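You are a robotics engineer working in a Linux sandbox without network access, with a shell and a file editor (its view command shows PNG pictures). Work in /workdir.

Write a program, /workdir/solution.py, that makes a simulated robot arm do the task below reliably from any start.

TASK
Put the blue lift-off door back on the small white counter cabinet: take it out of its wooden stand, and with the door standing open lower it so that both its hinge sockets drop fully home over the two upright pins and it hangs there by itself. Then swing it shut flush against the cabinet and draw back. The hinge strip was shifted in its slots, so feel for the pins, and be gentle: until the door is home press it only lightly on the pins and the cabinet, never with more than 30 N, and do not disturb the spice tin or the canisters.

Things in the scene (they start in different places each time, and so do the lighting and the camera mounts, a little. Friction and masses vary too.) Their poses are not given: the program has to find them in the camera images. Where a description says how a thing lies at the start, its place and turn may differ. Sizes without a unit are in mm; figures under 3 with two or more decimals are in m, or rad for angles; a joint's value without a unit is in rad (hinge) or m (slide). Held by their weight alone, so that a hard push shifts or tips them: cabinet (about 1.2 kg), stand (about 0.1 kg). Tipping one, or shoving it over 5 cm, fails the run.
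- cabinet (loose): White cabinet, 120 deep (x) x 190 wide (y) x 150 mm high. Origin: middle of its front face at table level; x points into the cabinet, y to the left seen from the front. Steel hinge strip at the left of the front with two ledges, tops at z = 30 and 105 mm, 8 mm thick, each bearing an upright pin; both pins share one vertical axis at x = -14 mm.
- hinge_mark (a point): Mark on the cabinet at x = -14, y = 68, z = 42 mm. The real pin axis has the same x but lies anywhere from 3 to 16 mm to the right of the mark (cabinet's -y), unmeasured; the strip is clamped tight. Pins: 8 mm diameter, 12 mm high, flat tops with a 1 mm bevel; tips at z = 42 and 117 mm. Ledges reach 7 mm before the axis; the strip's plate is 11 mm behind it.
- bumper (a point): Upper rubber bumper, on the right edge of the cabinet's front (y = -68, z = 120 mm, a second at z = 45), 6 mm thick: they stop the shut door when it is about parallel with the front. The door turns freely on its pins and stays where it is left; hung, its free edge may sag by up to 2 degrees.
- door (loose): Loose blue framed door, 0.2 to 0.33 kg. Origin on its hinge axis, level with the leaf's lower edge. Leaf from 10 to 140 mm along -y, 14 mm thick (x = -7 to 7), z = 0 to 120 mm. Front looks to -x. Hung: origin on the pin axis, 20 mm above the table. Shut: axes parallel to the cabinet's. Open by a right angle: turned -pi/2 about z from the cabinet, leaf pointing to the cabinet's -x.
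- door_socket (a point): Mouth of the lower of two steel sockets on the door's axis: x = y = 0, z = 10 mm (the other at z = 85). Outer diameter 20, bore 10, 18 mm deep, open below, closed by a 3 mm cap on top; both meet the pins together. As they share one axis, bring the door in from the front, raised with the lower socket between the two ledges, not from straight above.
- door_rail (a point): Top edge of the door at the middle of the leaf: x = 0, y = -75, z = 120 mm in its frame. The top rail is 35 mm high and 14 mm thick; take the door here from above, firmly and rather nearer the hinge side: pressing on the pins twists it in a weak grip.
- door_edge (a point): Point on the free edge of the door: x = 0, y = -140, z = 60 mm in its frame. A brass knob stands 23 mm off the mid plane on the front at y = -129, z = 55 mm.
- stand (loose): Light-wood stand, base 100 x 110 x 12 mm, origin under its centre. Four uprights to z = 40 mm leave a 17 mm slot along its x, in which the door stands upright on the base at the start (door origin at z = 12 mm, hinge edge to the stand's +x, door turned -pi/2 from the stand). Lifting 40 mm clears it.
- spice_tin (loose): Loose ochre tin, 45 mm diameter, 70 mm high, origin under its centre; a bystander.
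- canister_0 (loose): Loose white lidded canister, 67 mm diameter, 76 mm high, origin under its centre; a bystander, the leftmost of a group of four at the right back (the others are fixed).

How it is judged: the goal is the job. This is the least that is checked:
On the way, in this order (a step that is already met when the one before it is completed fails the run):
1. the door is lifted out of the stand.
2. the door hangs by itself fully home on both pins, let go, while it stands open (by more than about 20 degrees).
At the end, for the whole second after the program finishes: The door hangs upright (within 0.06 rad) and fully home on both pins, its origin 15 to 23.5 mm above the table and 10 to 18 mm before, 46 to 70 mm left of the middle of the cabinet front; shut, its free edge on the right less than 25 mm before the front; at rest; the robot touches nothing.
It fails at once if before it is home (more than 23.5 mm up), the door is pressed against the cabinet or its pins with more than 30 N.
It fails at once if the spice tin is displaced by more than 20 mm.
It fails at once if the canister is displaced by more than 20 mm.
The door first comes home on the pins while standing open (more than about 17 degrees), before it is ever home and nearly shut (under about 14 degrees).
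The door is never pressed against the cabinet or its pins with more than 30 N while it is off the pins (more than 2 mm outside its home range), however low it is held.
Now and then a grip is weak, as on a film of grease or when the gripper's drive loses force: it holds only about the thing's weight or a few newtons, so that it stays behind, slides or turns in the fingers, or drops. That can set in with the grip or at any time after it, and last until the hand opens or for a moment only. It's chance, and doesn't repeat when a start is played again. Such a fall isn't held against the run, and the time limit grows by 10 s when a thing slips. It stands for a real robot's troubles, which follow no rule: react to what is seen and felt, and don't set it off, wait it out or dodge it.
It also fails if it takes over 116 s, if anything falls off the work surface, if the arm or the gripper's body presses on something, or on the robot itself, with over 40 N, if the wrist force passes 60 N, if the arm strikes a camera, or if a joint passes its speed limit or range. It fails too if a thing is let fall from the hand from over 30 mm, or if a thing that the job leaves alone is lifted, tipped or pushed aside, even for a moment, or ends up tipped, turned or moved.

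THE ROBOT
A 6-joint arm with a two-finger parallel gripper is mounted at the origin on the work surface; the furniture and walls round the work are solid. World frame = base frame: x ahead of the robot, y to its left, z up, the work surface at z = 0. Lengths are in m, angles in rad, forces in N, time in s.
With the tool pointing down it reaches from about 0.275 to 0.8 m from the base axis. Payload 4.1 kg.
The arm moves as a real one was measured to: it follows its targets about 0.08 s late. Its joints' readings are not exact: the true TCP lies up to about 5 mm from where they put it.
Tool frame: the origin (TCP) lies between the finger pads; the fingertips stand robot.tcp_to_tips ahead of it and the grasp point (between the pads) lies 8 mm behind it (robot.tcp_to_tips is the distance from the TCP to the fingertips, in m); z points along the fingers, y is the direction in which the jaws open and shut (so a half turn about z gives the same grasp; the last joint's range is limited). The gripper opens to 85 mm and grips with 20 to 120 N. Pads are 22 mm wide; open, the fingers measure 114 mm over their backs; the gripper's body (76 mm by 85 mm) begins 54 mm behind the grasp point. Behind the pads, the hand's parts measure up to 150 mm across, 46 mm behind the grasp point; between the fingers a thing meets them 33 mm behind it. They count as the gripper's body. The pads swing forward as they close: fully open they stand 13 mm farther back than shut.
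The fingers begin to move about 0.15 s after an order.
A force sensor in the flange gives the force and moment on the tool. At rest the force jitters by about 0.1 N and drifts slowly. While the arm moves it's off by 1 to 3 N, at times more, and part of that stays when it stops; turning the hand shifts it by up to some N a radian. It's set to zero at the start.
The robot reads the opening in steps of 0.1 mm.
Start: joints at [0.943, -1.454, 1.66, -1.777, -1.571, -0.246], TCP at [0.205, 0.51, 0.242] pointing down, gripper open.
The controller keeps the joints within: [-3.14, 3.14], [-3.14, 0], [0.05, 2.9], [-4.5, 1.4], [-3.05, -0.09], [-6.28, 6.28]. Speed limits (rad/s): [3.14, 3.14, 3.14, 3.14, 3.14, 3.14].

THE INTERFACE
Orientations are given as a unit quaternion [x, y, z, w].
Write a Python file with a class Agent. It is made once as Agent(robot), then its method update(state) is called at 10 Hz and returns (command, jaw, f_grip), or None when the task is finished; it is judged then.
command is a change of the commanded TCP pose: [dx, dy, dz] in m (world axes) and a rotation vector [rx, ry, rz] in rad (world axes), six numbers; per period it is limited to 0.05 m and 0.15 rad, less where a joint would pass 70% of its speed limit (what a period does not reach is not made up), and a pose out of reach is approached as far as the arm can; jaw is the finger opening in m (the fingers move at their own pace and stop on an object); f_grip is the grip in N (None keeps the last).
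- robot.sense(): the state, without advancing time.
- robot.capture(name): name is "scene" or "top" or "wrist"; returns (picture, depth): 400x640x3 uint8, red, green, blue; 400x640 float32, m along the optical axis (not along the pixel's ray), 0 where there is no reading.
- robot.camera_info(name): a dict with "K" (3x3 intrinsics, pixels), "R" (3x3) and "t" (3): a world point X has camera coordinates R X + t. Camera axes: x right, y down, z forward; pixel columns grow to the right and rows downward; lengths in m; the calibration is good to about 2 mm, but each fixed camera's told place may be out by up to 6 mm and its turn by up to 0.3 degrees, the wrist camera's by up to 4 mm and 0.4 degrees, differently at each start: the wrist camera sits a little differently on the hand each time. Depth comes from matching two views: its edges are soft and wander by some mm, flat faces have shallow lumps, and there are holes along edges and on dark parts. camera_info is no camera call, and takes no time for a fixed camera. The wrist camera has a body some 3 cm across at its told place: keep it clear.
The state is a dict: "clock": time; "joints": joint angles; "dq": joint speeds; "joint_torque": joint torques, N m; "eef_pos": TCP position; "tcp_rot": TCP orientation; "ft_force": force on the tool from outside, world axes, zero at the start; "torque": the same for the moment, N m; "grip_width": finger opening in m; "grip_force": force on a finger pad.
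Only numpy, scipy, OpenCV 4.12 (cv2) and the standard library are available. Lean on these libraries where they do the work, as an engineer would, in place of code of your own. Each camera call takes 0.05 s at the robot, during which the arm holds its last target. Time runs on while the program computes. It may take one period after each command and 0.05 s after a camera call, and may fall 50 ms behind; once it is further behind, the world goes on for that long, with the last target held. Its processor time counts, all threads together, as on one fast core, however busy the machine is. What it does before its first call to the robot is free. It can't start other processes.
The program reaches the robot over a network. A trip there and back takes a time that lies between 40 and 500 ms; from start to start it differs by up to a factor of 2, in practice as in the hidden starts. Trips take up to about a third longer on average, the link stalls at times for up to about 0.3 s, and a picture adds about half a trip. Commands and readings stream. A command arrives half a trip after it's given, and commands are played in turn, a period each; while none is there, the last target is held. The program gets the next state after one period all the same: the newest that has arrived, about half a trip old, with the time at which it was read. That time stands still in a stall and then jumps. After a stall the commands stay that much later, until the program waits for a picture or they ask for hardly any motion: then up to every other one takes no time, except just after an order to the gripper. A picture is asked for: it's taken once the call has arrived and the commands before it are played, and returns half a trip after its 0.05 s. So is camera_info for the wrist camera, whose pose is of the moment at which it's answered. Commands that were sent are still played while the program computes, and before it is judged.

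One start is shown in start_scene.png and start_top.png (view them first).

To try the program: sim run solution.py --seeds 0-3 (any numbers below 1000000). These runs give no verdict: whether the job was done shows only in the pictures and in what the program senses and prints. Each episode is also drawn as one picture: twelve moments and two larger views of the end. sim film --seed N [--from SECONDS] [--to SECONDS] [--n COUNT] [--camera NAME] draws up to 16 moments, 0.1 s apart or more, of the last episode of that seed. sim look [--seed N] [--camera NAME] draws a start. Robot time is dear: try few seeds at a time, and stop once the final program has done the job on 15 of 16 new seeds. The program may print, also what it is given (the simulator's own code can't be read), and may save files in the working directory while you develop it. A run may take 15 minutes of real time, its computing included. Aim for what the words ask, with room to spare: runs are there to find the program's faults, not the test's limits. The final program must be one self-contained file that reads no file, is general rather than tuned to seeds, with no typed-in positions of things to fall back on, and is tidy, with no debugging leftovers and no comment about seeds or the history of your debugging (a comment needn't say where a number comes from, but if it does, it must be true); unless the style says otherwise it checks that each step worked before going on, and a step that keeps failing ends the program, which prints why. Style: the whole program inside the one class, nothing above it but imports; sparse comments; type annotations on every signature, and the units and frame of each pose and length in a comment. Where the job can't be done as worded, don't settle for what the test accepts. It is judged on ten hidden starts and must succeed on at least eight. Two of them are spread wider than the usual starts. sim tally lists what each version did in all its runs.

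View /workdir/start_scene.png

View /workdir/start_top.png

```bash
cd /workdir; ls -la; sim --help; sim run --help; sim look --help; sim film --help; nproc; python3 -c "import numpy, scipy, cv2; print(numpy.__version__, scipy.__version__, cv2.__version__)"; python3 -c "import matplotlib"
```

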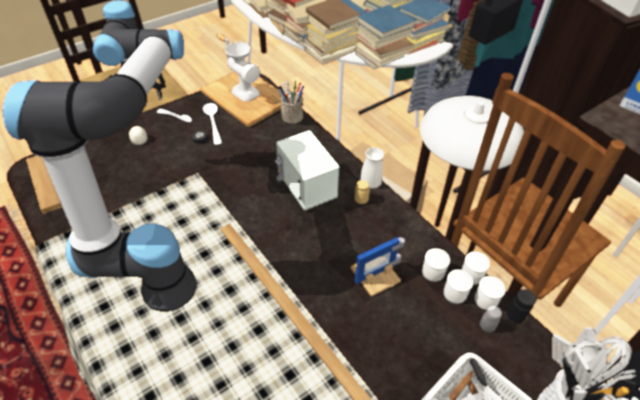

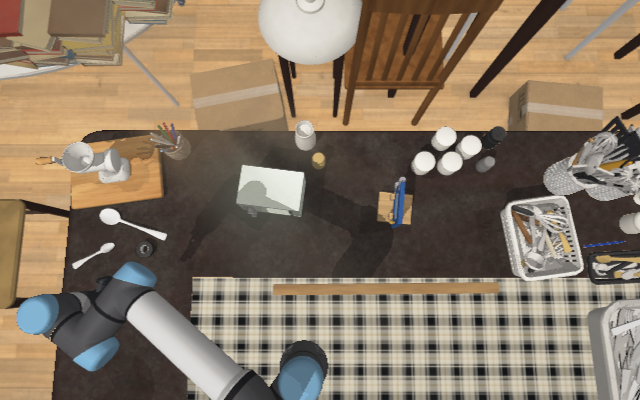

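```text
total 740
drwxr-xr-x  3 agent agent   4096 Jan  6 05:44 .
drwxr-xr-x 23 root  root    4096 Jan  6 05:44 ..
drwxr-xr-x  2 agent agent   4096 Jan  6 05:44 pics
-rw-r--r--  1 agent agent 385374 Jan  1  1970 start_scene.png
-rw-r--r--  1 agent agent 353784 Jan  1  1970 start_top.png
usage: sim [-h] {run,look,film,tally} ...

positional arguments:
  {run,look,film,tally}

options:
  -h, --help            show this help message and exit
usage: sim run [-h] [--seeds SEEDS] [--film] program

positional arguments:
  program

options:
  -h, --help     show this help message and exit
  --seeds SEEDS
  --film
usage: sim look [-h] [--seed SEED] [--camera CAMERA]

options:
  -h, --help       show this help message and exit
  --seed SEED
  --camera CAMERA
usage: sim film [-h] [--seed SEED] [--from START] [--to STOP] [--n N]
                [--camera CAMERA]

options:
  -h, --help       show this help message and exit
  --seed SEED
  --from START
  --to STOP
  --n N
  --camera CAMERA
4
2.3.5 1.16.1 4.12.0
Traceback (most recent call last):
  File "<string>", line 1, in <module>
    import matplotlib
ModuleNotFoundError: No module named 'matplotlib'
```

```bash
cd /workdir; for s in 0 1 2 3 4 5; do sim look --seed $s --camera top; done; sim look --seed 0 --camera wrist; sim look --seed 0; ls pics; sim tally
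```

```text
picture: /workdir/pics/look_1.png
picture: /workdir/pics/look_2.png
picture: /workdir/pics/look_3.png
picture: /workdir/pics/look_4.png
picture: /workdir/pics/look_5.png
picture: /workdir/pics/look_6.png
picture: /workdir/pics/look_7.png
picture: /workdir/pics/look_8.png
look_1.png
look_2.png
look_3.png
look_4.png
look_5.png
look_6.png
look_7.png
look_8.png
no runs yet
```

```bash
cd /workdir; python3 -c "
import cv2,numpy as np
im=[cv2.imread(f'pics/look_{i}.png') for i in range(1,9)]
print([i.shape for i in im])
im=[cv2.resize(i,(640,400)) for i in im]
cv2.imwrite('m.png',np.vstack([np.hstack(im[i:i+2]) for i in range(0,8,2)]))"
```

View /workdir/m.png

```text
[(400, 640, 3), (400, 640, 3), (400, 640, 3), (400, 640, 3), (400, 640, 3), (400, 640, 3), (400, 640, 3), (400, 640, 3)]
```

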